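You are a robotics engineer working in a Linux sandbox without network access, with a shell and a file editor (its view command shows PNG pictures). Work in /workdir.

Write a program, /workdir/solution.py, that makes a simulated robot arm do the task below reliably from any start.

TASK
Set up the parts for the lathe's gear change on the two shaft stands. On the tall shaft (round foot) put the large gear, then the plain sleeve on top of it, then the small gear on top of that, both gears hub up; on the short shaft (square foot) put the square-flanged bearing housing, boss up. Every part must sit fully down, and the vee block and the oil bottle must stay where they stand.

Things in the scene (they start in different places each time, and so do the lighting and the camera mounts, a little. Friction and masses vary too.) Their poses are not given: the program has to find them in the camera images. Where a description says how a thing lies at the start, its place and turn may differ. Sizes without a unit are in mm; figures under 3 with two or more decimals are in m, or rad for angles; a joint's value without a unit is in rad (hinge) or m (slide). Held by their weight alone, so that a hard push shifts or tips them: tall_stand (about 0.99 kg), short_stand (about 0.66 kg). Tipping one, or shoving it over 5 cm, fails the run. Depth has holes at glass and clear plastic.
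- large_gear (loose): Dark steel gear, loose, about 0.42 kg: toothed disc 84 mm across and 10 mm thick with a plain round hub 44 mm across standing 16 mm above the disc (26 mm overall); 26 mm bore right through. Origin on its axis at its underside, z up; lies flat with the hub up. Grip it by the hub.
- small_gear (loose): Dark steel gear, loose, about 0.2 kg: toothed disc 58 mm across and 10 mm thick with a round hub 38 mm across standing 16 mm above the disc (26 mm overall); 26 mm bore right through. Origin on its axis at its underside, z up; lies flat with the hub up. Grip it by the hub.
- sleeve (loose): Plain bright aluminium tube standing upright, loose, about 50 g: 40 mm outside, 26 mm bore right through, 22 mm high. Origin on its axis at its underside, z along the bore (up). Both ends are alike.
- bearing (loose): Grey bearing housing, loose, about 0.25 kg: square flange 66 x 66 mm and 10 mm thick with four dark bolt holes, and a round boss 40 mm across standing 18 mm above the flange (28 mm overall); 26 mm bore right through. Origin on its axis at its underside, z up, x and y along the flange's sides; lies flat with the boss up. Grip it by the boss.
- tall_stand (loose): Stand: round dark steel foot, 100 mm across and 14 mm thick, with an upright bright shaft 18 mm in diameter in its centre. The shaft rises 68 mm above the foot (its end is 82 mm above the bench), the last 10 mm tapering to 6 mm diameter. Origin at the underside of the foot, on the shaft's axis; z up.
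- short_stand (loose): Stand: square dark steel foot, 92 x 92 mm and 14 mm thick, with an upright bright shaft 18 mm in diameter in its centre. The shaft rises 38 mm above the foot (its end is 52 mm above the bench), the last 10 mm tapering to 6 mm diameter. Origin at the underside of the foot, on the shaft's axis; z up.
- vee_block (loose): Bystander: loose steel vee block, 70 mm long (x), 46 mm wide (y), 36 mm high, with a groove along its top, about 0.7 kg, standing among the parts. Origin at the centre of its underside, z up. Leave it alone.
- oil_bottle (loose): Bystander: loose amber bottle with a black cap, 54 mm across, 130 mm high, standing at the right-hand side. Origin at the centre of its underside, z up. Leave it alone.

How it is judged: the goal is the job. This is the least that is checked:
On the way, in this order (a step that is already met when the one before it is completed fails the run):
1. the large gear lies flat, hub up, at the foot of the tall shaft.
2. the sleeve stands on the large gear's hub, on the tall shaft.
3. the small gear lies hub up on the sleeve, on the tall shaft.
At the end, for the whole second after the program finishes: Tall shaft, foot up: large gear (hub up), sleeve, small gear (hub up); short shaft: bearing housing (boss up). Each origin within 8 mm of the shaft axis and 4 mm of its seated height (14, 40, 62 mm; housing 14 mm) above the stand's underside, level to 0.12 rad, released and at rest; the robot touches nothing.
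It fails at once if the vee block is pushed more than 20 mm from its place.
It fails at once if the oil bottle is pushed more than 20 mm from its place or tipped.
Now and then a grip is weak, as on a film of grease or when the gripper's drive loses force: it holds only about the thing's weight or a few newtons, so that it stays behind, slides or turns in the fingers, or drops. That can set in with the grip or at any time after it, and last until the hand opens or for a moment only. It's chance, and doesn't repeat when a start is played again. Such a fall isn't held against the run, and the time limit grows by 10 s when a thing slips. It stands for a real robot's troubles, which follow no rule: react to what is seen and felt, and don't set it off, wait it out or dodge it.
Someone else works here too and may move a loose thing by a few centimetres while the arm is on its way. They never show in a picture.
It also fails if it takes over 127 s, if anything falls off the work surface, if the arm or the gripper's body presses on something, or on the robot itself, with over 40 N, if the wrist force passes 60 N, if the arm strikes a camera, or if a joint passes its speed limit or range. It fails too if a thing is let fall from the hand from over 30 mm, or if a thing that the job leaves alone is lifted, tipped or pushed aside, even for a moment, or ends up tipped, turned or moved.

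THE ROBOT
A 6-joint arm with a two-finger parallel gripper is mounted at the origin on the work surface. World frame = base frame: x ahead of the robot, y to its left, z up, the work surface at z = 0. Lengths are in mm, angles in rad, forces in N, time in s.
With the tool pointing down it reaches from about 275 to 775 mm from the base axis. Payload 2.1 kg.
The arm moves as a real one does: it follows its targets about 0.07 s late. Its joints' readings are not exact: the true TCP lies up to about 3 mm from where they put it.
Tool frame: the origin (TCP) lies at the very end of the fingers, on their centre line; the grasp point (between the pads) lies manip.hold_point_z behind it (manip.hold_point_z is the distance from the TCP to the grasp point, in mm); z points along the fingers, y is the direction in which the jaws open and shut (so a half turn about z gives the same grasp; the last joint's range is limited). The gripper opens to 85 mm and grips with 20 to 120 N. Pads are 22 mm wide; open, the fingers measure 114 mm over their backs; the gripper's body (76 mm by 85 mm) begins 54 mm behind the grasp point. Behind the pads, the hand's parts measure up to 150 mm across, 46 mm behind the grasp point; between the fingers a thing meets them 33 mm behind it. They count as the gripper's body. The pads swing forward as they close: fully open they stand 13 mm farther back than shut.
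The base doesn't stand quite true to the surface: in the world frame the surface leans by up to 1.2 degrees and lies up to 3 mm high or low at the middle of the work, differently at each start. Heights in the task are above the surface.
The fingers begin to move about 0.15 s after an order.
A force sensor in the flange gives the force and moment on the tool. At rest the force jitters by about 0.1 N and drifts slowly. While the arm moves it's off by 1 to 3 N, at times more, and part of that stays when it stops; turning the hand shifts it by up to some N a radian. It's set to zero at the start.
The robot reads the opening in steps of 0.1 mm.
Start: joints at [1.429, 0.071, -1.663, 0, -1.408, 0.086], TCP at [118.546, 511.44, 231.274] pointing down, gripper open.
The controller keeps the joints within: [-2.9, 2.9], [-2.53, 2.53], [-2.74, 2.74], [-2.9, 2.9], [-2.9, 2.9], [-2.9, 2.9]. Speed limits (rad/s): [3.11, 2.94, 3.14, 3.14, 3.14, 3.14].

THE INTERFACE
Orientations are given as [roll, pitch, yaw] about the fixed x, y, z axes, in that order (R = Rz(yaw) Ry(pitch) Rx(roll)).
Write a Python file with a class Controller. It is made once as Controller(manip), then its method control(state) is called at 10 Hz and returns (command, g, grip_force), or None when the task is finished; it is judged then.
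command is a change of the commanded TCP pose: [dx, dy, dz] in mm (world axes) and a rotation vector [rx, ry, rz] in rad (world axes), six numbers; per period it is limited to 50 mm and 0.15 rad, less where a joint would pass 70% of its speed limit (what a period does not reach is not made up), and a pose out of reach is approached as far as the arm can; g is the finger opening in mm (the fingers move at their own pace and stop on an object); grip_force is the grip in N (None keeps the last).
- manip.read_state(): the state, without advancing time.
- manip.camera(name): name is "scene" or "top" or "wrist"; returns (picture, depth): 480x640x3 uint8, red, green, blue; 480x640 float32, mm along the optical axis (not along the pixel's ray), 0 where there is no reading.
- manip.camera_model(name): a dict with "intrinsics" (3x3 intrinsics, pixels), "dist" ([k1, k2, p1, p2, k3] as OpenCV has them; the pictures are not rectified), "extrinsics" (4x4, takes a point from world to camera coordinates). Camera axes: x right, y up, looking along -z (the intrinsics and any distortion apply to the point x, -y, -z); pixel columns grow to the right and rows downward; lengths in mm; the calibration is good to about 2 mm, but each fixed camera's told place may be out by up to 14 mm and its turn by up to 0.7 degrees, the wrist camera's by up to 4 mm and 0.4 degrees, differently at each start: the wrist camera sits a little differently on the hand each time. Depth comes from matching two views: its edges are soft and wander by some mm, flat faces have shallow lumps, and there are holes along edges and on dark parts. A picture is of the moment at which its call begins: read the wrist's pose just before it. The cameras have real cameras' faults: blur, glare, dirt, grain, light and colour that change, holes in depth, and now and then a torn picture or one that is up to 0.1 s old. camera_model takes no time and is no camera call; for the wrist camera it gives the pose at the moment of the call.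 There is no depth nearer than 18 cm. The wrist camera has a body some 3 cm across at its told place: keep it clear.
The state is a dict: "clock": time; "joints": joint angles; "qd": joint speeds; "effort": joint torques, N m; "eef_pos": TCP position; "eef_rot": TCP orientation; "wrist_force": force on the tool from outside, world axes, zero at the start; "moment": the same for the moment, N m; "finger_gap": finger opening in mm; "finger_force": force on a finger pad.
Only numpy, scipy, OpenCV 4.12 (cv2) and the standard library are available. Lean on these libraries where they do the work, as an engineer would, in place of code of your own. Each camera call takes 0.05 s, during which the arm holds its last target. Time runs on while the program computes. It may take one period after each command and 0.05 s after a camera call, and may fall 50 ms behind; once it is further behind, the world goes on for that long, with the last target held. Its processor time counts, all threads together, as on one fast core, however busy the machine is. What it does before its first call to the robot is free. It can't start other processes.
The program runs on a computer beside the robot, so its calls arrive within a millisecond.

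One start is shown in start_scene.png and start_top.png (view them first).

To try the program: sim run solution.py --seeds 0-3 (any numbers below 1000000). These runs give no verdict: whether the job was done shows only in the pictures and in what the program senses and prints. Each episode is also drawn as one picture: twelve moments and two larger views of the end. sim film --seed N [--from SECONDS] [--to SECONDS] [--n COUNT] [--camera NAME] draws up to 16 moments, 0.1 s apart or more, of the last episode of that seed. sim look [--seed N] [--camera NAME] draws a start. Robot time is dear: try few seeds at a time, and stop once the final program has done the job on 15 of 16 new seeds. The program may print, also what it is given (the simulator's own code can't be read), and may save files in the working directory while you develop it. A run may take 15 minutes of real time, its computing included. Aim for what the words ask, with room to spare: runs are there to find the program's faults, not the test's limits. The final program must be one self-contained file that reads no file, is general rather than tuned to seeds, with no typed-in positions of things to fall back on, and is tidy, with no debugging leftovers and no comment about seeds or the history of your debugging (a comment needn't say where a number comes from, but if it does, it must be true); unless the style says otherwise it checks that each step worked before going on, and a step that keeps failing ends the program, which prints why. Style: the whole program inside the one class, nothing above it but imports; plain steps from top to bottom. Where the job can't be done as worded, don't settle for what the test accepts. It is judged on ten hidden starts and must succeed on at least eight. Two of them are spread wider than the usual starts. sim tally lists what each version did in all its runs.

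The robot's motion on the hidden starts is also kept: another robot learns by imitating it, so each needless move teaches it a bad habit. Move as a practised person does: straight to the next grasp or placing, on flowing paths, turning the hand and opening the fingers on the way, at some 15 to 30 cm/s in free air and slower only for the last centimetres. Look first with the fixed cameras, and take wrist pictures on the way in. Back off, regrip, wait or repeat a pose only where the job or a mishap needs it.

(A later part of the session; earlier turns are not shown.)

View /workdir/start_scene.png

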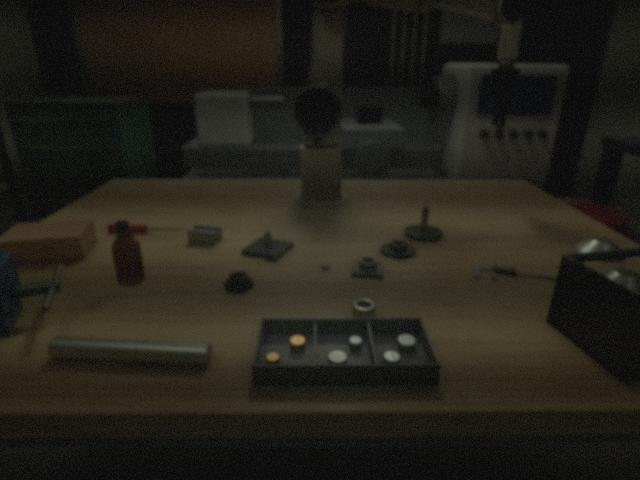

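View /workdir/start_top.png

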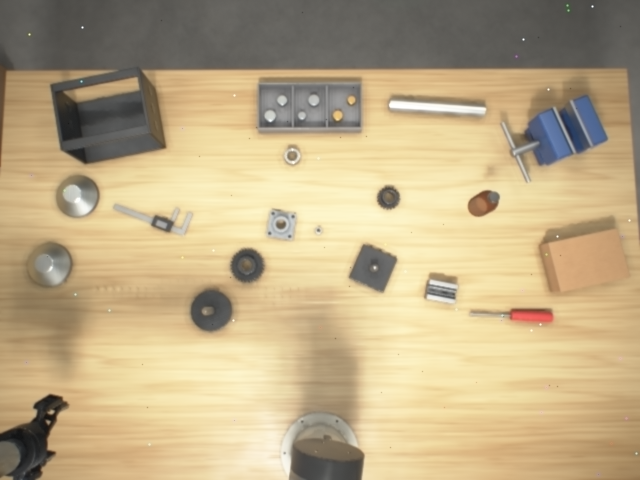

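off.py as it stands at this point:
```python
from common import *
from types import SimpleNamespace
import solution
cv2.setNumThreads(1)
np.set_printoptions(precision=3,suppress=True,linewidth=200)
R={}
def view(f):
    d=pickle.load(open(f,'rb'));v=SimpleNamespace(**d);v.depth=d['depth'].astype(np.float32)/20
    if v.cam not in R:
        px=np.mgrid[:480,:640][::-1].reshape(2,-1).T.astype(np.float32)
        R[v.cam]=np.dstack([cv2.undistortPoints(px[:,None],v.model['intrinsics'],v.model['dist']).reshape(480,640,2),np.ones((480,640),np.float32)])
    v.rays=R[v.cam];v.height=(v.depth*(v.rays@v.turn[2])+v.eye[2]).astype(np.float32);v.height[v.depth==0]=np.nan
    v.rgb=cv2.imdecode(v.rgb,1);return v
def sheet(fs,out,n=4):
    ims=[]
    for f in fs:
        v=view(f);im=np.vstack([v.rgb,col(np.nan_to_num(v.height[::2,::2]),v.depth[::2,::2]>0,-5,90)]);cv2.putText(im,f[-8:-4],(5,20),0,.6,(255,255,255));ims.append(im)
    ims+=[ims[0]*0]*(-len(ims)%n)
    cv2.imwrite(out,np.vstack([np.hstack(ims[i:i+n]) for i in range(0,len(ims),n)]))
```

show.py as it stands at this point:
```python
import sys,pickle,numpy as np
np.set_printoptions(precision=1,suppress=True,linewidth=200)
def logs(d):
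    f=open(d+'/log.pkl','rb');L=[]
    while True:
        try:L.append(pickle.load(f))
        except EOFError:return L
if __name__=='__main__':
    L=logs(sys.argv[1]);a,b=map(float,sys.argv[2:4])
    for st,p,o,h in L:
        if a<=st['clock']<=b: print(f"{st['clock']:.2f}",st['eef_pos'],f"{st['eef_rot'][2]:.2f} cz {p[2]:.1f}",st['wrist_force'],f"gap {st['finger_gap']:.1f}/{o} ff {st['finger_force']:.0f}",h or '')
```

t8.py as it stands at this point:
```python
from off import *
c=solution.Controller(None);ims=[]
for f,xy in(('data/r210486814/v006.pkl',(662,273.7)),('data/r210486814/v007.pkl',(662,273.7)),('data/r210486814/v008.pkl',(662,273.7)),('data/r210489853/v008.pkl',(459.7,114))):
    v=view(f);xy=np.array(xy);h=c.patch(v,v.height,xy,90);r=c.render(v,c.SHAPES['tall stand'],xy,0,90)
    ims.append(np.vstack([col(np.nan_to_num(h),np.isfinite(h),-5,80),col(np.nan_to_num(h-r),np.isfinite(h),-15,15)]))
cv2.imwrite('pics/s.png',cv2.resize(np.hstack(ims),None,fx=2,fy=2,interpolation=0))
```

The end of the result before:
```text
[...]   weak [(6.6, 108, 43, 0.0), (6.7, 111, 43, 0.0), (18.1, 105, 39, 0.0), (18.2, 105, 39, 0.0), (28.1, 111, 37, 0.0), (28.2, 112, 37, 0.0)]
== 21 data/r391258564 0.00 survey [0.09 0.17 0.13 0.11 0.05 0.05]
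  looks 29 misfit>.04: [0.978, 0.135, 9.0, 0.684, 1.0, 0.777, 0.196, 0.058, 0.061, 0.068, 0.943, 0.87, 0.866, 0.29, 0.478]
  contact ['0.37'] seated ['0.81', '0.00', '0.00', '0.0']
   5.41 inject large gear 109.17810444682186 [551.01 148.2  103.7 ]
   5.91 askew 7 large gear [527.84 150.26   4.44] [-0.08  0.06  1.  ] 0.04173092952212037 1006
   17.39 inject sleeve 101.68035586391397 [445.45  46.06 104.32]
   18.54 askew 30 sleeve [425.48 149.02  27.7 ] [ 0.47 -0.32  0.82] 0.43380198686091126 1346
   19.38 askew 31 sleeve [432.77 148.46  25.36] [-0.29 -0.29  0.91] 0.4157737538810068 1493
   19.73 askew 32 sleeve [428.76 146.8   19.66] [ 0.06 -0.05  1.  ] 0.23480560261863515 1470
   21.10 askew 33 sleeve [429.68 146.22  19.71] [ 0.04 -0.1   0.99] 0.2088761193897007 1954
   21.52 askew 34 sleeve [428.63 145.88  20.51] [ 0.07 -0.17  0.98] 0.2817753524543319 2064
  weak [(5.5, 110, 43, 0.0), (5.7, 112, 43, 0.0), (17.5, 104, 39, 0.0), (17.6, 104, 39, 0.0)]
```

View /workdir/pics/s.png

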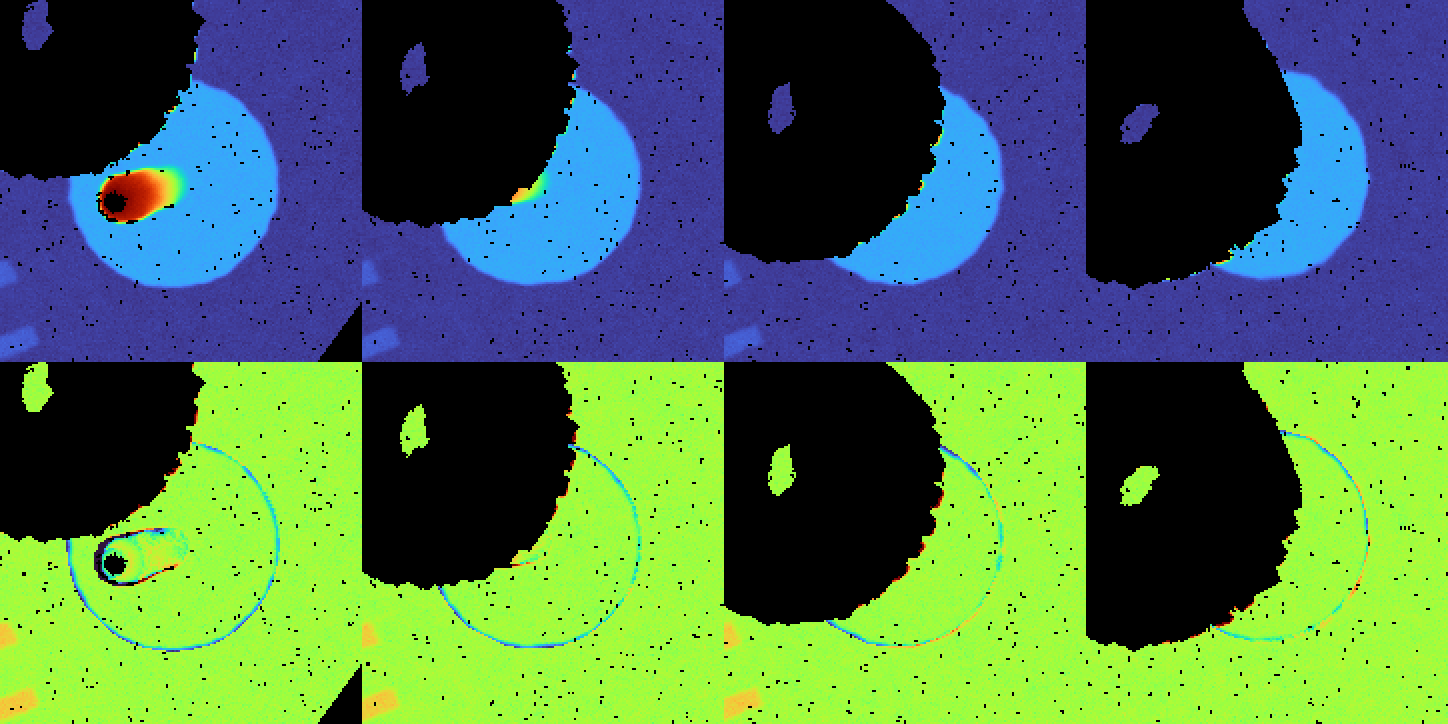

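```bash
cd /workdir; python3 -c "
from off import *
sheet([f'data/r391336063/v{i:03}.pkl' for i in(10,27,51,53)]+[f'data/r391258564/v{i:03}.pkl' for i in(8,28,32,34)],'pics/s.png')"; sed -n 8,75p data/r391258564/ev.txt;  python3 show.py data/r391336063 6.4 12
```

View /workdir/pics/s.png

```text
5.66 sight 6 tall stand tcp [498.61 153.18 112.55] -> [370.34 189.18  -0.01] yaw 0.00 mis 0.978 share 0.97
5.91 sight 7 large gear tcp [450.91 150.37 110.79] -> [526.92 149.97  -1.73] yaw 0.00 mis 0.135 share 0.96
5.91 askew 7 large gear [527.84 150.26   4.44] [-0.08  0.06  1.  ] 0.04173092952212037 1006
6.24 sight 8 large gear tcp [444.14 149.6  108.08] -> [529.98 151.82  -1.74] yaw 0.00 mis 0.018 share 0.97
6.49 sight 9 large gear tcp [455.31 150.7  109.21] -> [530.   151.62  -1.79] yaw 0.00 mis 0.020 share 0.96
6.74 sight 10 large gear tcp [487.31 150.11 104.48] -> [530.41 151.05  -2.08] yaw 0.00 mis 0.019 share 0.97
6.99 sight 11 large gear tcp [515.09 151.25  91.27] -> [530.45 150.48  -2.24] yaw 0.00 mis 0.018 share 0.97
7.14 sight 12 large gear tcp [524.61 151.45  75.67] -> [530.33 150.32  -2.28] yaw 0.00 mis 0.018 share 0.96
8.29 sight 13 tall stand tcp [530.56 150.61  10.28] -> [413.14 128.51   0.47] yaw 0.00 mis 9.000 share 0.00
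8.54 sight 14 tall stand tcp [528.71 149.89  23.99] -> [470.61 179.    -1.55] yaw 0.00 mis 0.684 share 0.23
8.79 sight 15 tall stand tcp [530.02 150.33  57.54] -> [509.11 174.5   -2.19] yaw 0.00 mis 1.000 share 0.24
9.04 sight 16 tall stand tcp [523.21 149.48  89.26] -> [431.04 144.99  -0.59] yaw 0.00 mis 0.012 share 0.19
9.29 sight 17 tall stand tcp [485.34 148.06 107.52] -> [469.53 146.73  -1.05] yaw 0.00 mis 0.777 share 0.19
9.44 sight 18 tall stand tcp [462.15 148.15 111.81] -> [443.04 144.    -0.41] yaw 0.00 mis 0.196 share 0.15
9.59 sight 19 tall stand tcp [443.85 147.1  110.34] -> [430.33 145.72  -0.12] yaw 0.00 mis 0.058 share 0.22
9.74 sight 20 tall stand tcp [435.   146.63 109.62] -> [429.7  145.6   -0.05] yaw 0.00 mis 0.061 share 0.30
11.29 contact 20 0.37042977437062063 [-5.11  1.16 24.88]
12.09 seated 21 2550 0.8117647058823529 [-1.39 -0.31  0.26]
13.84 sight 22 sleeve tcp [ 477.12 -233.03  102.61] -> [ 490.58 -318.      2.95] yaw 0.00 mis 0.022 share 0.98
14.09 sight 23 sleeve tcp [ 485.33 -282.93   98.92] -> [ 489.87 -318.5     2.74] yaw 0.00 mis 0.013 share 0.97
14.24 sight 24 sleeve tcp [ 487.46 -304.75   85.05] -> [ 489.52 -318.44    2.63] yaw 0.00 mis 0.012 share 0.96
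17.39 inject sleeve 101.68035586391397 [445.45  46.06 104.32]
17.49 sight 25 tall stand tcp [442.02  70.52 104.21] -> [429.94 144.43  -0.16] yaw 0.00 mis 0.007 share 0.90
17.64 sight 26 tall stand tcp [438.61  95.48 104.07] -> [430.73 144.97  -0.09] yaw 0.00 mis 0.068 share 0.79
18.09 seated 27 1522 0.005913272010512484 [-22.39 -21.95 -21.47]
18.24 seated 28 1478 0.0020297699594046007 [-22.35 -21.88 -21.4 ]
18.39 seated 29 1403 0.0 [-22.35 -21.87 -21.44]
18.54 sight 30 sleeve tcp [433.   140.94 114.28] -> [349.37 208.47   0.59] yaw 0.00 mis 0.943 share 0.15
18.54 askew 30 sleeve [425.48 149.02  27.7 ] [ 0.47 -0.32  0.82] 0.43380198686091126 1346
19.38 sight 31 sleeve tcp [399.56 110.26 151.51] -> [544.8   -3.45  -0.13] yaw 0.00 mis 0.870 share 0.99
19.38 askew 31 sleeve [432.77 148.46  25.36] [-0.29 -0.29  0.91] 0.4157737538810068 1493
19.73 sight 32 sleeve tcp [396.91 108.53 149.3 ] -> [544.86  -2.03  -0.16] yaw 0.00 mis 0.866 share 0.98
19.73 askew 32 sleeve [428.76 146.8   19.66] [ 0.06 -0.05  1.  ] 0.23480560261863515 1470
21.10 sight 33 sleeve tcp [397.45 108.74 269.56] -> [550.3  262.62  -3.66] yaw 0.00 mis 0.290 share 0.27
21.10 askew 33 sleeve [429.68 146.22  19.71] [ 0.04 -0.1   0.99] 0.2088761193897007 1954
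21.52 sight 34 sleeve tcp [396.99 108.57 270.31] -> [550.34 265.44  -3.71] yaw 0.00 mis 0.478 share 0.20
21.52 askew 34 sleeve [428.63 145.88  20.51] [ 0.07 -0.17  0.98] 0.2817753524543319 2064
6.48 [ 524.4 -231.5   94.4] 0.34 cz 109.1 [ 6.4 -3.3 -4.2] gap 43.0/32 ff 25 large gear
6.63 [ 514.1 -210.8  108.3] 0.34 cz 111.4 [ 8.6 -2.8 -3.2] gap 43.0/32 ff 0 large gear
6.73 [ 501.4 -189.3  111. ] 0.34 cz 111.1 [ 6.1 -1.2 -1.1] gap 43.0/32 ff 0 large gear
6.88 [ 491.7 -164.3  114.7] 0.34 cz 110.6 [ 7.9 -3.5  1.4] gap 32.0/66 ff 0 
6.98 [ 481.8 -145.4  112.6] 0.34 cz 110.4 [ 5.5 -1.4  0.8] gap 48.0/66 ff 0 
7.39 [ 477.5 -137.9  110.4] 0.33 cz 110.4 [ 7.1 -2.2  0.2] gap 66.1/66 ff 0 
7.82 [ 475.9 -134.2  110.9] 0.32 cz 110.4 [ 6.9 -0.9  0. ] gap 66.1/66 ff 0 
8.17 [ 476.6 -137.6  111. ] 0.32 cz 110.4 [ 7.1 -0.3  0.4] gap 66.1/66 ff 0 
8.27 [ 478.5 -144.5  111.8] 0.38 cz 110.4 [ 6.6 -1.1  0.2] gap 66.1/66 ff 0 
8.63 [ 479.8 -153.   112. ] 0.48 cz 110.4 [4.9 0.9 0.2] gap 66.1/66 ff 0 
8.73 [ 482.8 -164.5  112.9] 0.57 cz 107.9 [ 5.2 -1.5  0.4] gap 66.1/66 ff 0 
9.07 [ 484.2 -174.2  112.1] 0.68 cz 99.0 [4.4 1.8 0.8] gap 66.1/66 ff 0 
9.18 [ 487.5 -185.7  108.5] 0.76 cz 83.5 [ 3.5 -0.7  1. ] gap 66.1/66 ff 0 
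9.54 [ 488.4 -193.8   97.3] 0.83 cz 67.1 [ 4.5 -1.4  3.5] gap 66.1/66 ff 0 
9.90 [ 489.9 -199.5   80.8] 0.86 cz 54.7 [ 3.7 -0.9  3.6] gap 66.1/66 ff 0 
10.00 [ 489.2 -200.4   64.8] 0.87 cz 46.2 [ 3.8 -0.9  1.8] gap 66.1/66 ff 0 
10.10 [ 486.4 -199.2   50.3] 0.87 cz 39.1 [ 3.5 -1.4  0.3] gap 66.1/66 ff 0 
10.20 [ 486.3 -198.    42.9] 0.87 cz 32.0 [ 3.6 -0.5  0.5] gap 66.1/66 ff 0 
10.30 [ 486.9 -196.8   37. ] 0.87 cz 26.0 [ 3.7 -1.7  1.6] gap 66.1/66 ff 0 
10.40 [ 486.6 -195.3   30.3] 0.87 cz 22.4 [ 3.3 -1.3  2.3] gap 66.1/32 ff 0 
10.50 [ 486.  -194.1   24.8] 0.87 cz 21.5 [ 3.6 -1.3  1.4] gap 66.1/32 ff 0 
10.60 [ 485.8 -193.6   22.1] 0.87 cz 21.5 [ 3.6 -0.8  0.9] gap 60.2/32 ff 0 
10.70 [ 486.  -193.6   21.8] 0.87 cz 21.5 [ 3.5 -0.7  1.2] gap 45.3/32 ff 0 
10.80 [ 486.1 -193.7   21.9] 0.87 cz 23.5 [ 3.6 -2.3  8.5] gap 42.0/32 ff 28 large gear
10.90 [ 486.1 -193.7   22.2] 0.87 cz 31.0 [ 3.6 -1.1 -1.9] gap 42.0/32 ff 27 large gear
11.05 [ 484.9 -192.9   25.2] 0.87 cz 43.8 [ 3.2 -0.8 -3.8] gap 42.0/32 ff 26 large gear
11.15 [ 484.6 -192.7   34.5] 0.87 cz 58.7 [ 3.5 -0.3 -3.4] gap 42.0/32 ff 26 large gear
11.30 [ 486.2 -193.6   50.8] 0.87 cz 73.6 [ 3.  -0.5 -3.2] gap 42.0/32 ff 27 large gear
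11.40 [ 485.6 -193.4   64.6] 0.87 cz 88.5 [ 3.6 -2.5 -2.6] gap 42.0/32 ff 27 large gear
11.55 [ 486.3 -193.7   81. ] 0.87 cz 101.3 [ 3.8 -2.  -3.3] gap 42.0/32 ff 27 large gear
11.65 [ 485.5 -193.4   93.5] 0.87 cz 108.7 [ 3.5 -0.2 -2.1] gap 42.0/32 ff 27 large gear
11.80 [ 486.5 -193.4  105.8] 0.86 cz 110.7 [ 3.8 -0.7 -2.8] gap 42.0/32 ff 27 large gear
11.90 [ 483.9 -187.4  109.1] 0.83 cz 110.4 [ 4.4 -1.5 -2.9] gap 42.0/32 ff 27 large gear
```

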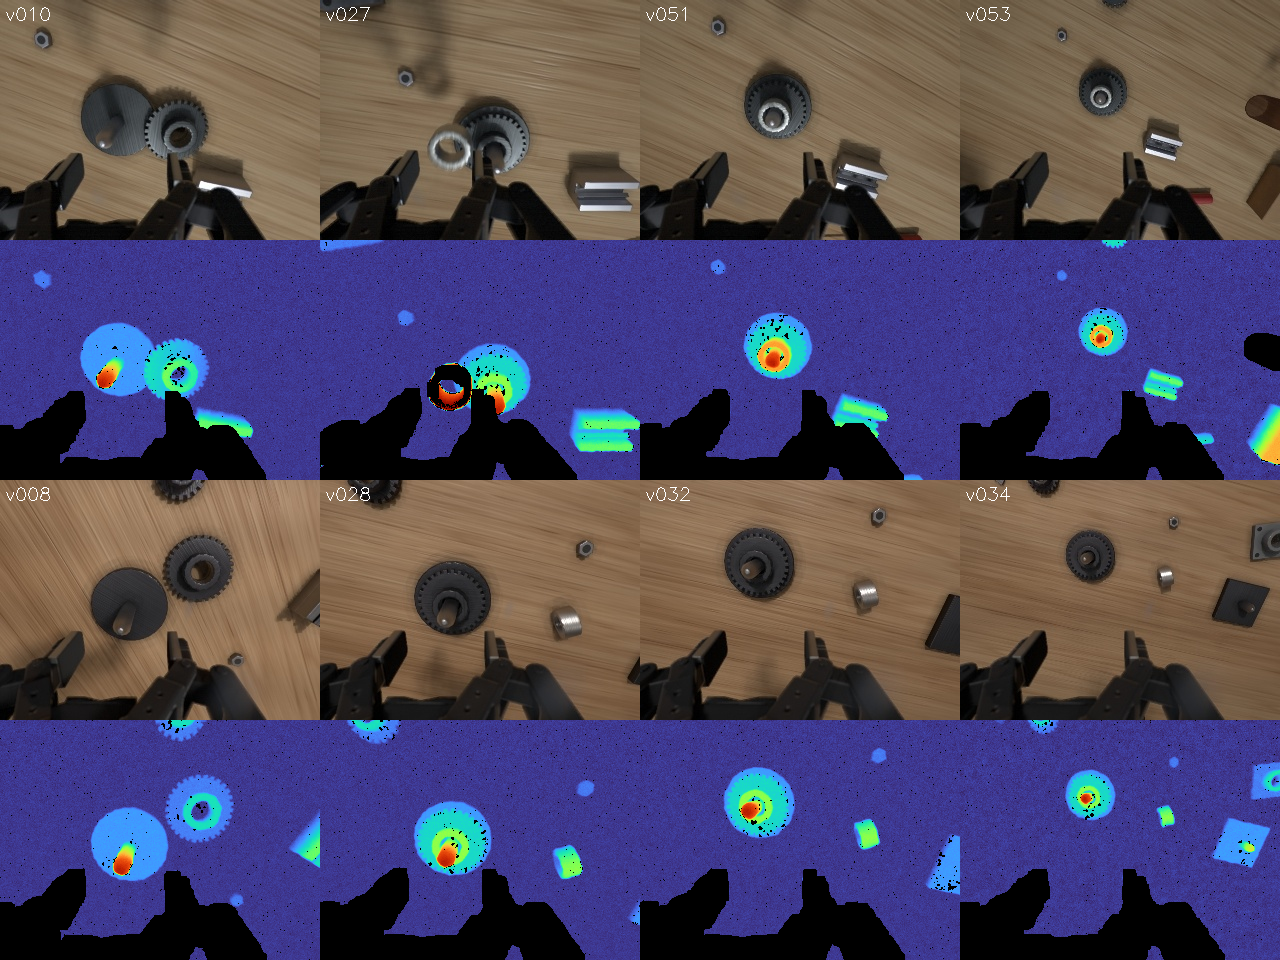

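View /workdir/pics/film_24_20.png

```bash
cd /workdir; cat solution.py
```

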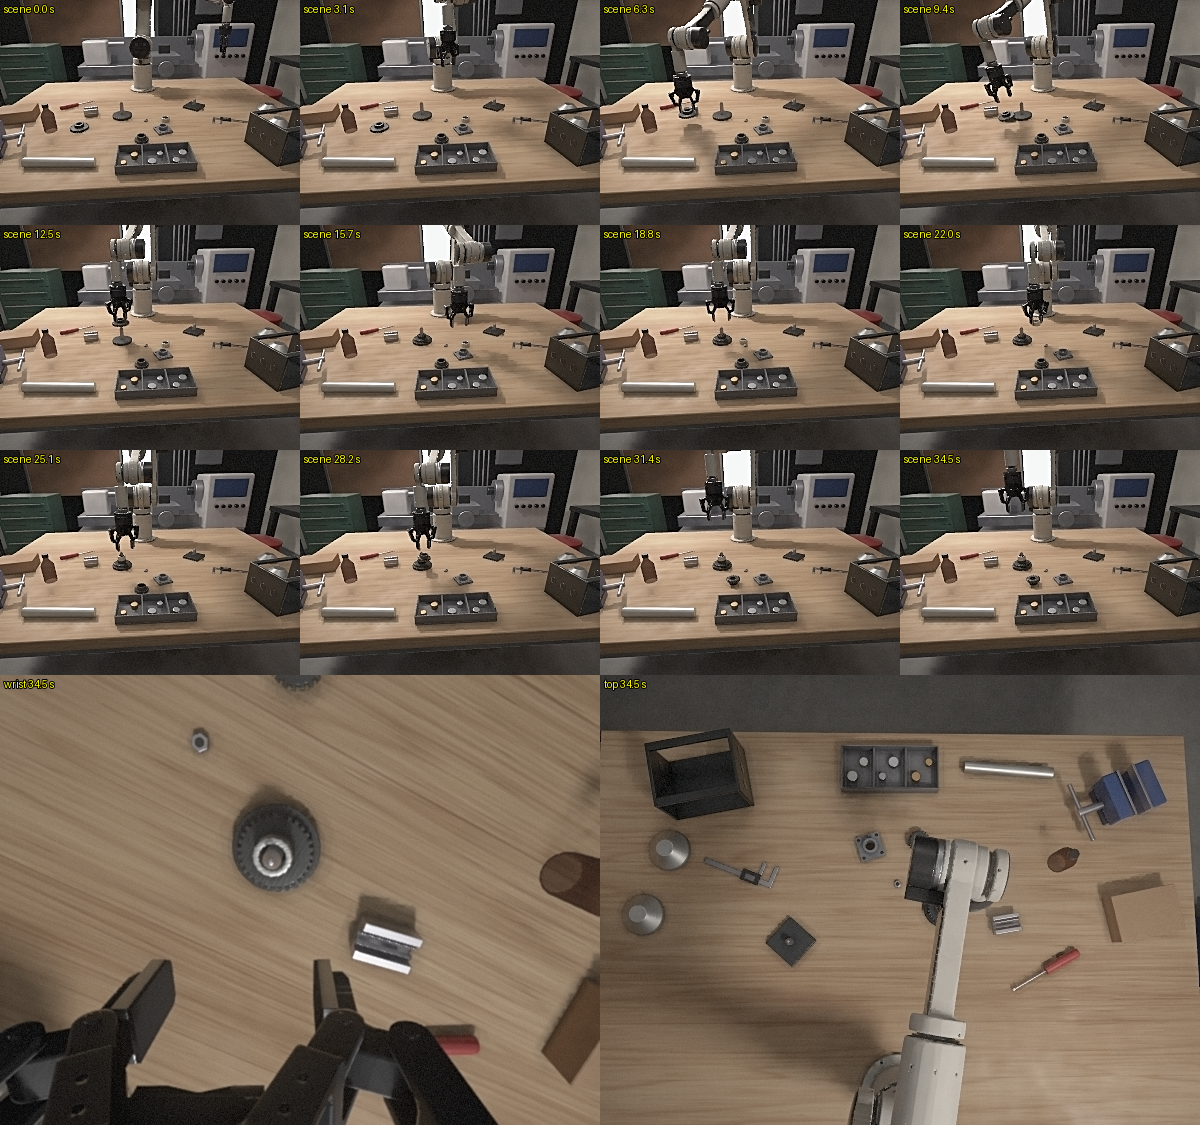

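```text
from types import SimpleNamespace

import cv2
import numpy as np
from scipy.ndimage import distance_transform_edt, map_coordinates
from scipy.optimize import linear_sum_assignment, minimize
from scipy.spatial.distance import cdist
from scipy.spatial.transform import Rotation


class Controller:
    """Stacks the gear-change parts on the two shaft stands. Units: mm, rad, N, s.

    The top camera finds everything roughly; the wrist camera refines each part and
    stand on the way in. A hand pose is (x, y, z, tilt about x, tilt about y, yaw).
    Steps that move the arm are generators that yield once per control period.
    """

    class GiveUp(Exception):
        """A step keeps failing."""

    JOB = [("large gear", "tall stand"), ("sleeve", "tall stand"),
           ("small gear", "tall stand"), ("bearing", "short stand")]

    # Layers from the bottom up: (bottom, top, half width, square?, bore radius).
    # The gears' radii are a little under their tooth tips.
    SHAPES = {
        "large gear": [(0, 10, 41, False, 13), (10, 26, 22, False, 13)],
        "sleeve": [(0, 22, 20, False, 13)],
        "small gear": [(0, 10, 28, False, 13), (10, 26, 19, False, 13)],
        "bearing": [(0, 10, 33, True, 13), (10, 28, 20, False, 13)],
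        "tall stand": [(0, 14, 50, False, 0), (14, 75, 9, False, 0), (75, 82, 5, False, 0)],
        "short stand": [(0, 14, 46, True, 0), (14, 45, 9, False, 0), (45, 52, 5, False, 0)],
    }
    FOOT = 14            # thickness of a stand's foot
    BOTTLE = 130         # height given to whatever returns no depth
    GRIP_HEIGHT = {"large gear": 12, "sleeve": 5, "small gear": 12.5, "bearing": 12.5}
    GRIP_FORCE = 24
    JAW_ROOM = 22        # opening beyond the gripped diameter
    PERIOD = 0.1
    RAMP = 4             # periods over which a stroke gathers or loses speed
    CRUISE, VERTICAL, TURN = 255, 170, 1.2
    TRIES = 5

    def __init__(self, manip):
        self.manip = manip
        self.rays = {}
        self.things = {}
        self.stacks = {"tall stand": [], "short stand": []}
        self.held = None
        self.map_errors = []
        self.camera_offset = np.zeros(3)
        self.opening = 85
        self.plan = np.zeros((0, 6))
        self.pose = None
        self.steps = self.job()

    def control(self, state):
        self.state = state
        if self.pose is None:
            self.pose = np.r_[state["eef_pos"], 0, 0, state["eef_rot"][2]]
        try:
            next(self.steps)
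        except StopIteration:
            return None
        except self.GiveUp as reason:
            print(f"Stopped: {reason}")
            return None
        step = self.plan[:1].sum(0)
        self.plan = self.plan[1:]
        turn = self.rotation(self.pose + step) * self.rotation(self.pose).inv()
        self.pose = self.pose + step
        return np.r_[step[:3], turn.as_rotvec()], self.opening, self.GRIP_FORCE

    # ------------------------------------------------------------------ the job

    def job(self):
        self.calibrate_wrist_camera()
        self.survey()
        for part, stand in self.JOB:
            for _ in range(self.TRIES):
                if (yield from self.pick(part)) and (yield from self.place(part, stand)):
                    break
            else:
                raise self.GiveUp(f"the {part} is not on the {stand} after {self.TRIES} tries")
        yield from self.follow()
        print("All four parts are seated.")

    def pick(self, part):
        """Grip a part by its hub. True if it is firmly in the hand."""
        width, grip = self.width(part), self.GRIP_HEIGHT[part]
        self.opening = width + self.JAW_ROOM
        yield from self.approach(part, hover=48, work=grip)
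        self.steer(self.above(part, grip), 80)
        if (yield from self.follow(until=2, force_limit=10)):
            print(f"The fingers met something on the way down to the {part}.")
        else:
            for _ in range(2):
                yield from self.close_on(part)
                fits = abs(self.state["finger_gap"] - width) < 4
                if fits and self.grip_is_firm():
                    self.held = part
                    return True
                print(f"No firm grip on the {part}.")
                yield from self.let_go(part)
                if not fits:
                    break
        self.steer(self.above(part, 80), self.VERTICAL)
        yield from self.follow(until=self.RAMP - 1)
        return False

    def place(self, part, stand):
        """Put the held part down its shaft. True if it is then seen to be seated."""
        grip, tip = self.GRIP_HEIGHT[part], self.SHAPES[stand][-1][1]
        seat = self.stack_height(stand) + grip
        hover = tip + grip + 15
        yield from self.approach(stand, hover, work=seat)
        if not self.lost_grip():
            short = yield from self.lower(stand, seat)
            if short > 18 and not self.lost_grip():
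                print(f"The {part} does not go down the shaft; setting it down to grip it afresh.")
                self.steer(self.above(stand, hover), self.VERTICAL)
                yield from self.follow(until=self.RAMP - 1)
                yield from self.set_down(part)
                return False

        dropped = self.lost_grip()
        self.things[part].pos = self.on_bench(self.state["eef_pos"][:2])
        if dropped:
            print(f"The {part} slipped from the fingers.")
            self.brake()
        yield from self.let_go(part)
        if np.linalg.norm((self.things[part].pos - self.things[stand].pos)[:2]) < 35:
            if (yield from self.leave_and_check(part, stand)):
                self.stacks[stand].append(part)
                return True
            print(f"The {part} is not seated on the {stand}.")
        yield from self.search(part)
        return False

    def set_down(self, part):
        """Stand the held part on the nearest clear piece of bench."""
        here = self.state["eef_pos"][:2]
        spots = here + np.mgrid[-300:301:20, -300:301:20].reshape(2, -1).T
        spots = spots[(abs(np.hypot(*spots.T) - 520) < 180) & (spots[:, 0] > 280)]
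        points = self.obstacles()
        room = (cdist(spots, points[:, :2]) - points[:, 2] / 2).min(1)
        spot = spots[np.argmin(np.linalg.norm(spots - here, axis=1) + 20 * np.maximum(65 - room, 0))]
        self.things[part].pos, self.things[part].axis = self.on_bench(spot), self.bench_normal()
        self.travel(self.above(part, 60))
        yield from self.follow(until=self.RAMP - 1)
        if not self.lost_grip():
            yield from self.lower(part, self.GRIP_HEIGHT[part], overshoot=8)
        yield from self.let_go(part)
        self.steer(self.above(part, 80), self.VERTICAL)
        yield from self.follow(until=self.RAMP - 1)
        yield from self.search(part)

    def approach(self, name, hover, work):
        """Travel to `hover` over a thing, following it with the wrist camera on the way in.

        Returns, still moving, once two sightings agree and the hand is lined up, or
        as soon as a carried part is lost. `work` is the height the hand will go down to.
        """
        thing = self.things[name]
        for _ in range(self.TRIES):
            self.travel(self.above(name, hover, self.best_yaw(name, work)))
            agreed, misses = False, 0
            for tick in range(80):
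                yield
                if self.lost_grip():
                    return
                to_go = np.linalg.norm(self.plan[:, :2].sum(0))
                ending = len(self.plan) < self.RAMP
                if to_go > 110 or (tick % 2 and not ending):
                    continue
                before, doubt = thing.pos, 12 + 0.1 * to_go if thing.sighted else 40
                if not self.sight(name):
                    agreed, misses = False, misses + ending
                    if misses > 2:
                        yield from self.search(name)
                        break
                    continue
                shift = np.linalg.norm(thing.pos - before)
                if shift > doubt or abs(self.best_yaw(name, work) - self.goal()[5]) > 0.35:
                    self.note("moved", name, thing.pos - before, self.best_yaw(name, work) - self.goal()[5])
                    self.brake()
                    break
                self.steer(self.above(name, hover), 150)
                if agreed and shift < 2.5 and ending and to_go < 10:
                    return
                agreed = True
        raise self.GiveUp(f"the {name} cannot be located steadily")

    def search(self, name):
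        """Look for a thing that is not where it was expected, from higher up if need be."""
        self.things[name].may_lean = name not in self.stacks
        for height, reach in ((None, 90), (150, 120), (270, 220)):
            if height:
                yaw = self.goal()[5]
                goal = np.r_[self.things[name].pos[:2] - 40 * np.array([np.cos(yaw), np.sin(yaw)]), height, 0, 0, yaw]
                goal[:2] *= np.clip(np.hypot(*goal[:2]), 290, 720) / np.hypot(*goal[:2])
                self.travel(goal)
                yield from self.follow()
            for _ in range(2 if height else 1):
                if self.lost_grip() or self.sight(name, reach):
                    return
                yield
        raise self.GiveUp(f"the {name} is nowhere to be seen standing upright")

    def lower(self, name, seat, overshoot=3):
        """Lower the held part until it bears or is lost. Returns how far short of `seat` it stopped."""
        self.steer(self.above(name, seat + 18), 120)
        self.steer(self.above(name, seat + 2), 35, delay=len(self.plan) - self.RAMP + 1)
        self.steer(self.above(name, seat - overshoot), 12, delay=len(self.plan) - self.RAMP + 1)
        level, forces, firm = self.above(name, seat)[2], [self.state["wrist_force"]], True
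        while len(self.plan):
            yield
            short = self.state["eef_pos"][2] - level
            push = self.state["wrist_force"] - np.median(forces[-8:], axis=0)
            forces.append(self.state["wrist_force"])
            if self.lost_grip() or push[2] > (9 if short > 6 else 5) or np.hypot(*push[:2]) > 15:
                self.halt()
                break
            if firm and not self.grip_is_firm():
                # Slowly from here: should the part go, the fingers will shut above it.
                firm = False
                self.halt()
                self.steer(self.above(name, seat - overshoot), 25, delay=1)
        self.note("contact", short, push)
        return short

    def leave_and_check(self, part, stand):
        """Draw the open hand up the shaft, and see whether the part's top is at its seated height."""
        top = self.stack_height(stand) + self.SHAPES[part][-1][1]
        clear = max(self.SHAPES[stand][-1][1] + 20, top + 52)
        self.steer(self.goal() + np.eye(6)[2] * max(0, self.above(stand, clear)[2] - self.goal()[2]), self.VERTICAL)
        yield from self.follow(until=2)
        for _ in range(3):
            view = self.look("wrist")
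            points = self.points(view)
            radius = np.linalg.norm(points[:, :2] - self.seen_at(view, stand), axis=1)
            ring = points[(radius > 14) & (radius < self.width(part) / 2), 2]
            self.note("seated", len(ring), np.mean(abs(ring - top) < 3), np.percentile(ring, [25, 50, 75]) - top if len(ring) else 0)
            if len(ring) > 100 and np.mean(abs(ring - top) < 3) > 0.4:
                return True
            yield
        return False

    def close_on(self, part):
        self.opening = self.width(part) - 12
        for tick in range(12):
            before = self.state["finger_gap"]
            yield
            if self.grip_is_firm() or (tick > 3 and abs(self.state["finger_gap"] - before) < 0.3):
                return

    def let_go(self, part):
        self.held = None
        self.opening = self.width(part) + self.JAW_ROOM
        for _ in range(15):
            yield
            if self.state["finger_gap"] > self.width(part) + 2 and not self.grip_is_firm():
                return
        raise self.GiveUp("the fingers do not open")

    def grip_is_firm(self):
        return self.state["finger_force"] > self.GRIP_FORCE / 3

    def lost_grip(self):
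        return self.held is not None and self.state["finger_gap"] < self.width(self.held) - 7

    def width(self, part):
        return 2 * self.SHAPES[part][-1][2]

    @staticmethod
    def radius(layer):
        """How far a layer reaches from its axis."""
        return layer[2] * (np.sqrt(2) if layer[3] else 1)

    def stack_height(self, stand):
        return self.FOOT + sum(self.SHAPES[part][-1][1] for part in self.stacks[stand])

    def shape(self, name):
        """The layers of a thing; for a stand, with the parts that are on it."""
        layers, base = list(self.SHAPES[name]), self.FOOT
        for part in self.stacks.get(name, []):
            layers += [(base + lo, base + hi, half, False, bore) for lo, hi, half, _, bore in self.SHAPES[part]]
            base = layers[-1][1]
        return layers

    def note(self, *a):
        pass

    # ------------------------------------------------------------------- motion

    @staticmethod
    def rotation(pose):
        return Rotation.from_rotvec([pose[3], pose[4], 0]) * Rotation.from_euler("xyz", [np.pi, 0, pose[5]])

    def goal(self):
        return self.pose + self.plan.sum(0)

    def above(self, name, height, yaw=None):
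        """The hand pose on a thing's axis, `height` over its underside."""
        thing = self.things[name]
        tilt = np.array([-thing.axis[1], thing.axis[0]]) / np.sinc(np.arccos(min(thing.axis[2], 1)) / np.pi)
        return np.r_[thing.pos + height * thing.axis, tilt, self.goal()[5] if yaw is None else yaw]

    def stroke(self, change, speed):
        """The steps, period by period, of one straight move with soft ends."""
        duration = max(np.linalg.norm(change[:3]) / speed, np.linalg.norm(change[3:]) / self.TURN)
        pace = np.convolve(np.ones(max(1, int(np.ceil(duration / self.PERIOD - 0.2)))), np.hanning(self.RAMP + 2)[1:-1])
        return np.outer(pace / pace.sum(), change)

    def add(self, steps, delay=0):
        """Lay a stroke over those already planned, so that they blend."""
        delay = max(delay, 0)
        end = delay + len(steps)
        self.plan = np.vstack([self.plan, np.zeros((max(0, end - len(self.plan)), 6))])
        self.plan[delay:end] += steps

    def steer(self, goal, speed, delay=0):
        change = goal - self.goal()
        if np.linalg.norm(change[:3]) < 1.5 and abs(change[3:]).max() < 0.01 and len(self.plan) > 1:
            self.plan = self.plan + change / len(self.plan)
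        else:
            self.add(self.stroke(change, speed), delay)

    def travel(self, goal):
        """Rise, cross and come down in one arc that clears everything on the way."""
        start = self.goal()
        cross = self.stroke((goal - start) * [1, 1, 0, 1, 1, 1], self.CRUISE)
< truncated lines 334-464 >
...  def look(self, camera, frames=1):
        """Take a picture, find the bench in it, and give each pixel's height over the bench."""
        model = self.manip.camera_model(camera)
        pose = np.linalg.inv(model["extrinsics"]) @ np.diag([1, -1, -1, 1])
        shots = [self.manip.camera(camera) for _ in range(frames)]
        depth = sum(d for _, d in shots) / np.maximum(sum((d > 0).astype(np.float32) for _, d in shots), 1)
        if camera == "wrist":
            pose[:3, 3] += self.rotation(self.pose).apply(self.camera_offset)
            hand = cv2.morphologyEx((depth < 182).astype(np.uint8), cv2.MORPH_OPEN, np.ones((15, 15)))
            depth[cv2.dilate(hand, np.ones((9, 9))) > 0] = 0
        if camera not in self.rays:
            pixels = np.mgrid[:480, :640][::-1].reshape(2, -1).T.astype(np.float32)
            rays = cv2.undistortPoints(pixels[:, None], model["intrinsics"], model["dist"]).reshape(480, 640, 2)
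            self.rays[camera] = np.dstack([rays, np.ones((480, 640), np.float32)])
        rays = self.rays[camera]

        points = (rays[::6, ::6] * depth[::6, ::6, None])[depth[::6, ::6] > 0] @ pose[:3, :3].T + pose[:3, 3]
        basis = np.c_[points[:, :2], np.ones(len(points))]
        level = points[:, 2] - (self.bench_height(points[:, :2]) if self.things else 0)
        counts, bins = np.histogram(level, 20, (-40, 40))
        flat = abs(level - bins[counts.argmax()] - 2) < (6 if self.things else 25)
        for tolerance in (6, 5, 4, 3, 3):
            plane = np.linalg.lstsq(basis[flat], points[flat, 2], rcond=None)[0]
            flat = abs(points[:, 2] - basis @ plane) < tolerance
        bench = np.eye(4)
        bench[:3, :3] = Rotation.from_rotvec([plane[1], -plane[0], 0]).as_matrix()
        bench[2, 3] = plane[2]

        pose = np.linalg.inv(bench) @ pose
        height = depth * (rays @ pose[2, :3].astype(np.float32)) + np.float32(pose[2, 3])
        height[depth == 0] = np.nan
        cell, blur = (1.0, 1.1) if camera == "wrist" else (2.0, 4.0)
        return SimpleNamespace(rgb=shots[0][0], depth=depth, rays=rays, height=height, model=model, plane=plane,
                               bench=bench, turn=pose[:3, :3], eye=pose[:3, 3], cell=cell, blur=blur)

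    @staticmethod
    def patch(view, image, centre, half):
        """A square of an image, resampled on a regular grid on the bench."""
        n = int(half / view.cell)
        grid = np.diag([view.cell, view.cell, 0.0])
        grid[:, 2] = np.r_[centre - n * view.cell, 0] - view.eye
        maps = cv2.initUndistortRectifyMap(view.model["intrinsics"], view.model["dist"], np.linalg.inv(view.turn.T @ grid),
                                           np.eye(3), (2 * n + 1, 2 * n + 1), cv2.CV_32FC1)
        return cv2.remap(image, *maps, cv2.INTER_LINEAR, borderValue=(np.nan,) * 4)

    @staticmethod
    def outline(half, square, yaw):
        angles = yaw + np.pi / 4 + np.linspace(0, 2 * np.pi, 4 if square else 48, endpoint=False)
        return half * (np.sqrt(2) if square else 1) * np.c_[np.cos(angles), np.sin(angles)]

    def render(self, view, shape, xy, yaw, half):
        """The height patch that a shape standing at xy would give."""
        n = int(half / view.cell)
        image = np.zeros((2 * n + 1, 2 * n + 1), np.float32)
        slices = []
        for lo, hi, size, square, bore in shape:
            rings = [self.outline(size - 0.4 * view.cell, square, yaw)]
            if bore:
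                rings.append(self.outline(bore + 0.4 * view.cell, False, 0))
            slices += [(h, rings) for h in np.linspace(lo, hi, int((hi - lo) / 2.5) + 2)]
        for h, rings in sorted(slices, key=lambda s: s[0]):
            scale = view.eye[2] / (view.eye[2] - h)
            shift = (xy - view.eye[:2]) * (scale - 1)
            polygons = [np.round(((ring * scale + shift) / view.cell + n) * 16).astype(np.int32) for ring in rings]
            cv2.fillPoly(image, polygons, float(h), shift=4)
        return image

    def match(self, view, shape, xy, yaws, reach, colour=None):
        """Where, within `reach` of xy, a shape best explains the heights seen.

        `misfit` is the squared error as a share of the shape's own squared heights.
        `colour`, an image of how unlike the bench each pixel is, adds the outline as evidence.
        """
        aside, up = abs(xy - view.eye[:2]).max(), view.eye[2]
        extent = max((self.radius(layer) * up + aside * layer[1]) / (up - layer[1]) for layer in shape)
        half = min(110, extent + 10) // 2 * 2
        seen = self.patch(view, view.height, xy, half + reach)
        valid = np.isfinite(seen).astype(np.float32)
        seen = np.clip(np.nan_to_num(seen), -5, 100)

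        def slide(image, template):
            return cv2.matchTemplate(image, template.astype(np.float32), cv2.TM_CCORR)

        fits = []
        for yaw in yaws:
            model = self.render(view, shape, xy, yaw, half)
            body = model > 0
            around = cv2.distanceTransform((~body).astype(np.uint8), cv2.DIST_L2, 3) < 9 / view.cell
            model = cv2.GaussianBlur(model, (0, 0), view.blur / view.cell) * around
            energy = slide(valid, model ** 2)
            cost = (slide(seen ** 2, around) - 2 * slide(seen, model) + energy) / (abs(energy) + 1e3)
            share = slide(valid, body) / body.sum()
            cost[share < (0.15 if reach < 20 else 0.25)] = 9
            if colour is not None:
                unlike = np.nan_to_num(self.patch(view, colour, xy, half + reach))
                cost += 0.3 * (1 - cv2.matchTemplate(unlike, body.astype(np.float32), cv2.TM_CCOEFF_NORMED).max())
            i, j = np.unravel_index(cost.argmin(), cost.shape)
            shift = np.array([j, i], float) - len(cost) // 2
            if 0 < min(i, j) and max(i, j) < len(cost) - 1:
                shift += [(a - c) / (2 * (a - 2 * b + c) + 1e-9) for a, b, c in (cost[i, j - 1:j + 2], cost[i - 1:i + 2, j])]
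            fits.append(SimpleNamespace(xy=xy + shift * view.cell, yaw=yaw, misfit=cost[i, j], share=share[i, j]))
        return min(fits, key=lambda fit: fit.misfit)

    def yaws(self, name):
        return np.arange(6) * np.pi / 12 if self.SHAPES[name][0][3] else [0.0]

    def survey(self):
        """Find the parts and stands, and map all else on the bench, with the top camera."""
        centre, half = np.array([400.0, 0]), 660
        for _ in range(3):
            view = self.look("top", frames=2)
            height = self.patch(view, view.height, centre, half)
            smooth = cv2.GaussianBlur(np.nan_to_num(height), (0, 0), 1.5)
            _, labels, stats, middles = cv2.connectedComponentsWithStats((smooth > 6).astype(np.uint8))
            middles = centre - half + middles * view.cell
            area, radius = stats[:, cv2.CC_STAT_AREA] * view.cell ** 2, np.hypot(*middles.T)
            blobs = np.flatnonzero((area > 500) & (area < 25000) & (radius > 230) & (radius < 840))
            if len(blobs) < len(self.SHAPES):
                continue
            rgb = cv2.blur(view.rgb, (2, 2))
            wood = cv2.resize(cv2.medianBlur(rgb[::4, ::4].copy(), 25), (640, 480)).astype(np.float32)
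            colour = np.minimum(np.linalg.norm(rgb - wood, axis=2) / (np.linalg.norm(wood, axis=2) + 5), 0.4)
            fits = [[self.match(view, shape, middles[blob], self.yaws(name), 14, colour) for blob in blobs]
                    for name, shape in self.SHAPES.items()]
            misfits = np.array([[fit.misfit for fit in row] for row in fits])
            rows, chosen = linear_sum_assignment(misfits)
            self.note("survey", misfits, chosen)
            if misfits[rows, chosen].max() < 0.55:
                break
        else:
            raise self.GiveUp("the top camera does not show all the parts and stands")

        # The bench's level is known better than the top camera's own height.
        self.plane = np.r_[view.plane[:2], -view.plane[:2] @ middles[blobs[chosen]].mean(0)]
        for name, row, k in zip(self.SHAPES, fits, chosen):
            self.things[name] = SimpleNamespace(pos=self.on_bench(row[k].xy), axis=self.bench_normal(),
                                                yaw=row[k].yaw, mapped=row[k].xy, sighted=False, may_lean=False,
                                                neighbours=np.zeros((0, 3)))
        glass = cv2.morphologyEx(np.isnan(height).astype(np.uint8), cv2.MORPH_OPEN, np.ones((13, 13))) > 0
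        arm = np.unique(labels[smooth > 260])
        other = ~np.isin(labels, np.r_[0, blobs[chosen], arm])
        i, j = 3 * np.array(np.nonzero((other | glass)[::3, ::3]))
        xy = centre - half + np.c_[j, i] * view.cell
        xy += (view.eye[:2] - xy) * smooth[i, j, None] / view.eye[2]
        clutter = np.c_[xy, np.where(glass[i, j], self.BOTTLE, smooth[i, j])]
        self.clutter = clutter[(xy[:, 0] > 180) & (np.hypot(*xy.T) < 950)]

    def sight(self, name, reach=70):
        """Update a thing's pose from a wrist picture. True if it was recognised."""
        view, thing, shape = self.look("wrist"), self.things[name], self.shape(name)
        xy = self.seen_at(view, name)
        fit = self.match(view, shape, xy, [thing.yaw], 10)
        if fit.misfit > 0.05:
            fit = min(fit, self.match(view, shape, xy, self.yaws(name), reach), key=lambda f: f.misfit)
        for spread in (0.09, 0.03) if shape[0][3] else (0,):
            fit = self.match(view, shape, fit.xy, np.unique(fit.yaw + spread * np.array([-1, 0, 1])), 8)
        self.note("sight", name, view, fit)
        if fit.misfit < (0.15 if name in self.stacks else 0.05 if thing.may_lean else 0.08):
            origin, axis, thing.yaw = np.r_[fit.xy, 0], np.array([0, 0, 1]), fit.yaw
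        elif thing.may_lean and (found := self.match_askew(view, name, xy, reach)):
            origin, axis = found
        else:
            return False
        thing.pos, thing.axis = (view.bench @ np.r_[origin, 1])[:3], view.bench[:3, :3] @ axis
        self.plane = view.plane
        if name not in self.stacks:
            points = self.points(view, cv2.erode(np.nan_to_num(view.height), np.ones((3, 3))) > 6)[::25]
            distance = np.linalg.norm(points[:, :2] - origin[:2], axis=1)
            points = points[(distance > self.radius(shape[0]) + 10) & (distance < 150)]
            thing.neighbours = points + np.r_[thing.pos[:2] - origin[:2], 0]
        if not thing.sighted:
            thing.sighted = True
            self.correct_map(thing.pos[:2] - thing.mapped)
        return True

    def correct_map(self, error):
        """Shift what only the top camera has seen by that camera's typical error."""
        before = np.median(self.map_errors, axis=0) if len(self.map_errors) > 1 else 0
        self.map_errors.append(error)
        # One error alone says little: that thing may have been moved.
        after = np.median(self.map_errors, axis=0) if len(self.map_errors) > 1 else 0
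        self.clutter[:, :2] += after - before
        for thing in self.things.values():
            if not thing.sighted:
                thing.pos, thing.axis = self.on_bench(thing.mapped + after), self.bench_normal()

    def match_askew(self, view, part, xy, reach):
        """Origin and axis of a part that may lean on something, or None if it is not seen."""
        cell, half = 1.5, reach + 60
        n = int(2 * half / cell)
        points = self.points(view)
        points = points[abs(points[:, :2] - xy).max(1) < half - 2 * cell]
        relief = np.full((n, n), -np.inf)
        np.maximum.at(relief, tuple(np.round((points[:, :2] - xy + half) / cell).astype(int).T), points[:, 2])
        gap, nearest = distance_transform_edt(np.isinf(relief), return_indices=True)
        relief = np.where(gap < 6, relief[tuple(nearest)], 0)

        # Rings of probes about the centre of the part's top: (radius, depth, on a face or in the clear?).
        (_, base, size, _, _), (_, top, hub, _, _) = self.SHAPES[part][0], self.SHAPES[part][-1]
        rings = [(15, 0, 1), (hub - 2, 0, 1), (10.5, 5, 0), (hub + 3, 7, 0),
                 (self.radius(self.SHAPES[part][0]) + 5, min(top - 6, 20), 0)]
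        if size > hub:
            rings += [(size - 4, top - base, 1), ((size + hub) / 2, top - base, 1)]
        probes = np.vstack([np.c_[self.outline(r, False, 0)[::3], np.full(16, -depth)] for r, depth, _ in rings])
        on_face = np.repeat([face for _, _, face in rings], 16) > 0

        def misfit(centres, tilt, order):
            at = Rotation.from_rotvec([*tilt, 0]).apply(probes)
            cells = (centres[:, None] + at[:, :2] - xy + half) / cell
            error = map_coordinates(relief, cells.transpose(2, 0, 1), order=order) - at[:, 2]
            level = np.median(error[:, :32], axis=1)
            error -= level[:, None]
            lean = np.hypot(*tilt)
            sunk = np.maximum(top * np.cos(lean) + size * np.sin(lean) - level - 3, 0)
            return np.tanh(np.where(on_face, abs(error), np.maximum(error, 0)) / 5).mean(1) + sunk / 30, level

        grid = np.mgrid[0:n:2, 0:n:2].reshape(2, -1).T
        peak = cv2.dilate(relief, np.ones((21, 21)))[tuple(grid.T)]
        centres = grid * cell - half + xy
        likely = (peak > top - 5) & (peak - relief[tuple(grid.T)] > 5) & (abs(centres - xy).max(1) < reach)
        for name in self.things.keys() - {part}:
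            taken = self.stack_height(name) if name in self.stacks else self.SHAPES[name][-1][1]
            likely &= (np.linalg.norm(centres - self.seen_at(view, name), axis=1) > 20) | (peak > taken + 12)
        centres = centres[likely]
        if not len(centres):
            return None
        tilts = [t for t in np.mgrid[-4:5, -4:5].reshape(2, -1).T * 0.16 if np.hypot(*t) < 0.7]
        costs = np.array([misfit(centres, tilt, 0)[0] for tilt in tilts])
        k, i = np.unravel_index(costs.argmin(), costs.shape)
        best = minimize(lambda p: misfit(p[None, :2], p[2:] / 30, 1)[0][0], np.r_[centres[i], tilts[k] * 30],
                        method="Nelder-Mead", options={"xatol": 0.05, "maxfev": 300, "initial_simplex":
                                                       np.r_[centres[i], tilts[k] * 30] + np.eye(5, 4, -1) * 2})
        level = misfit(best.x[None, :2], best.x[2:] / 30, 1)[1][0]
        axis = Rotation.from_rotvec([*best.x[2:] / 30, 0]).apply([0, 0, 1])
        origin = np.r_[best.x[:2], level] - top * axis
        self.note("askew", part, origin, axis, best.fun, len(centres))
        return (origin, axis) if best.fun < 0.2 else None

    def seen_at(self, view, name):
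        """Where a thing is believed to be, in the bench frame of a picture."""
        return (np.linalg.inv(view.bench) @ np.r_[self.things[name].pos, 1])[:2]

    @staticmethod
    def points(view, mask=True):
        """A picture's pixels as points in its bench frame."""
        valid = (view.depth > 0) & mask
        return (view.rays[valid] * view.depth[valid, None]) @ view.turn.T + view.eye
```

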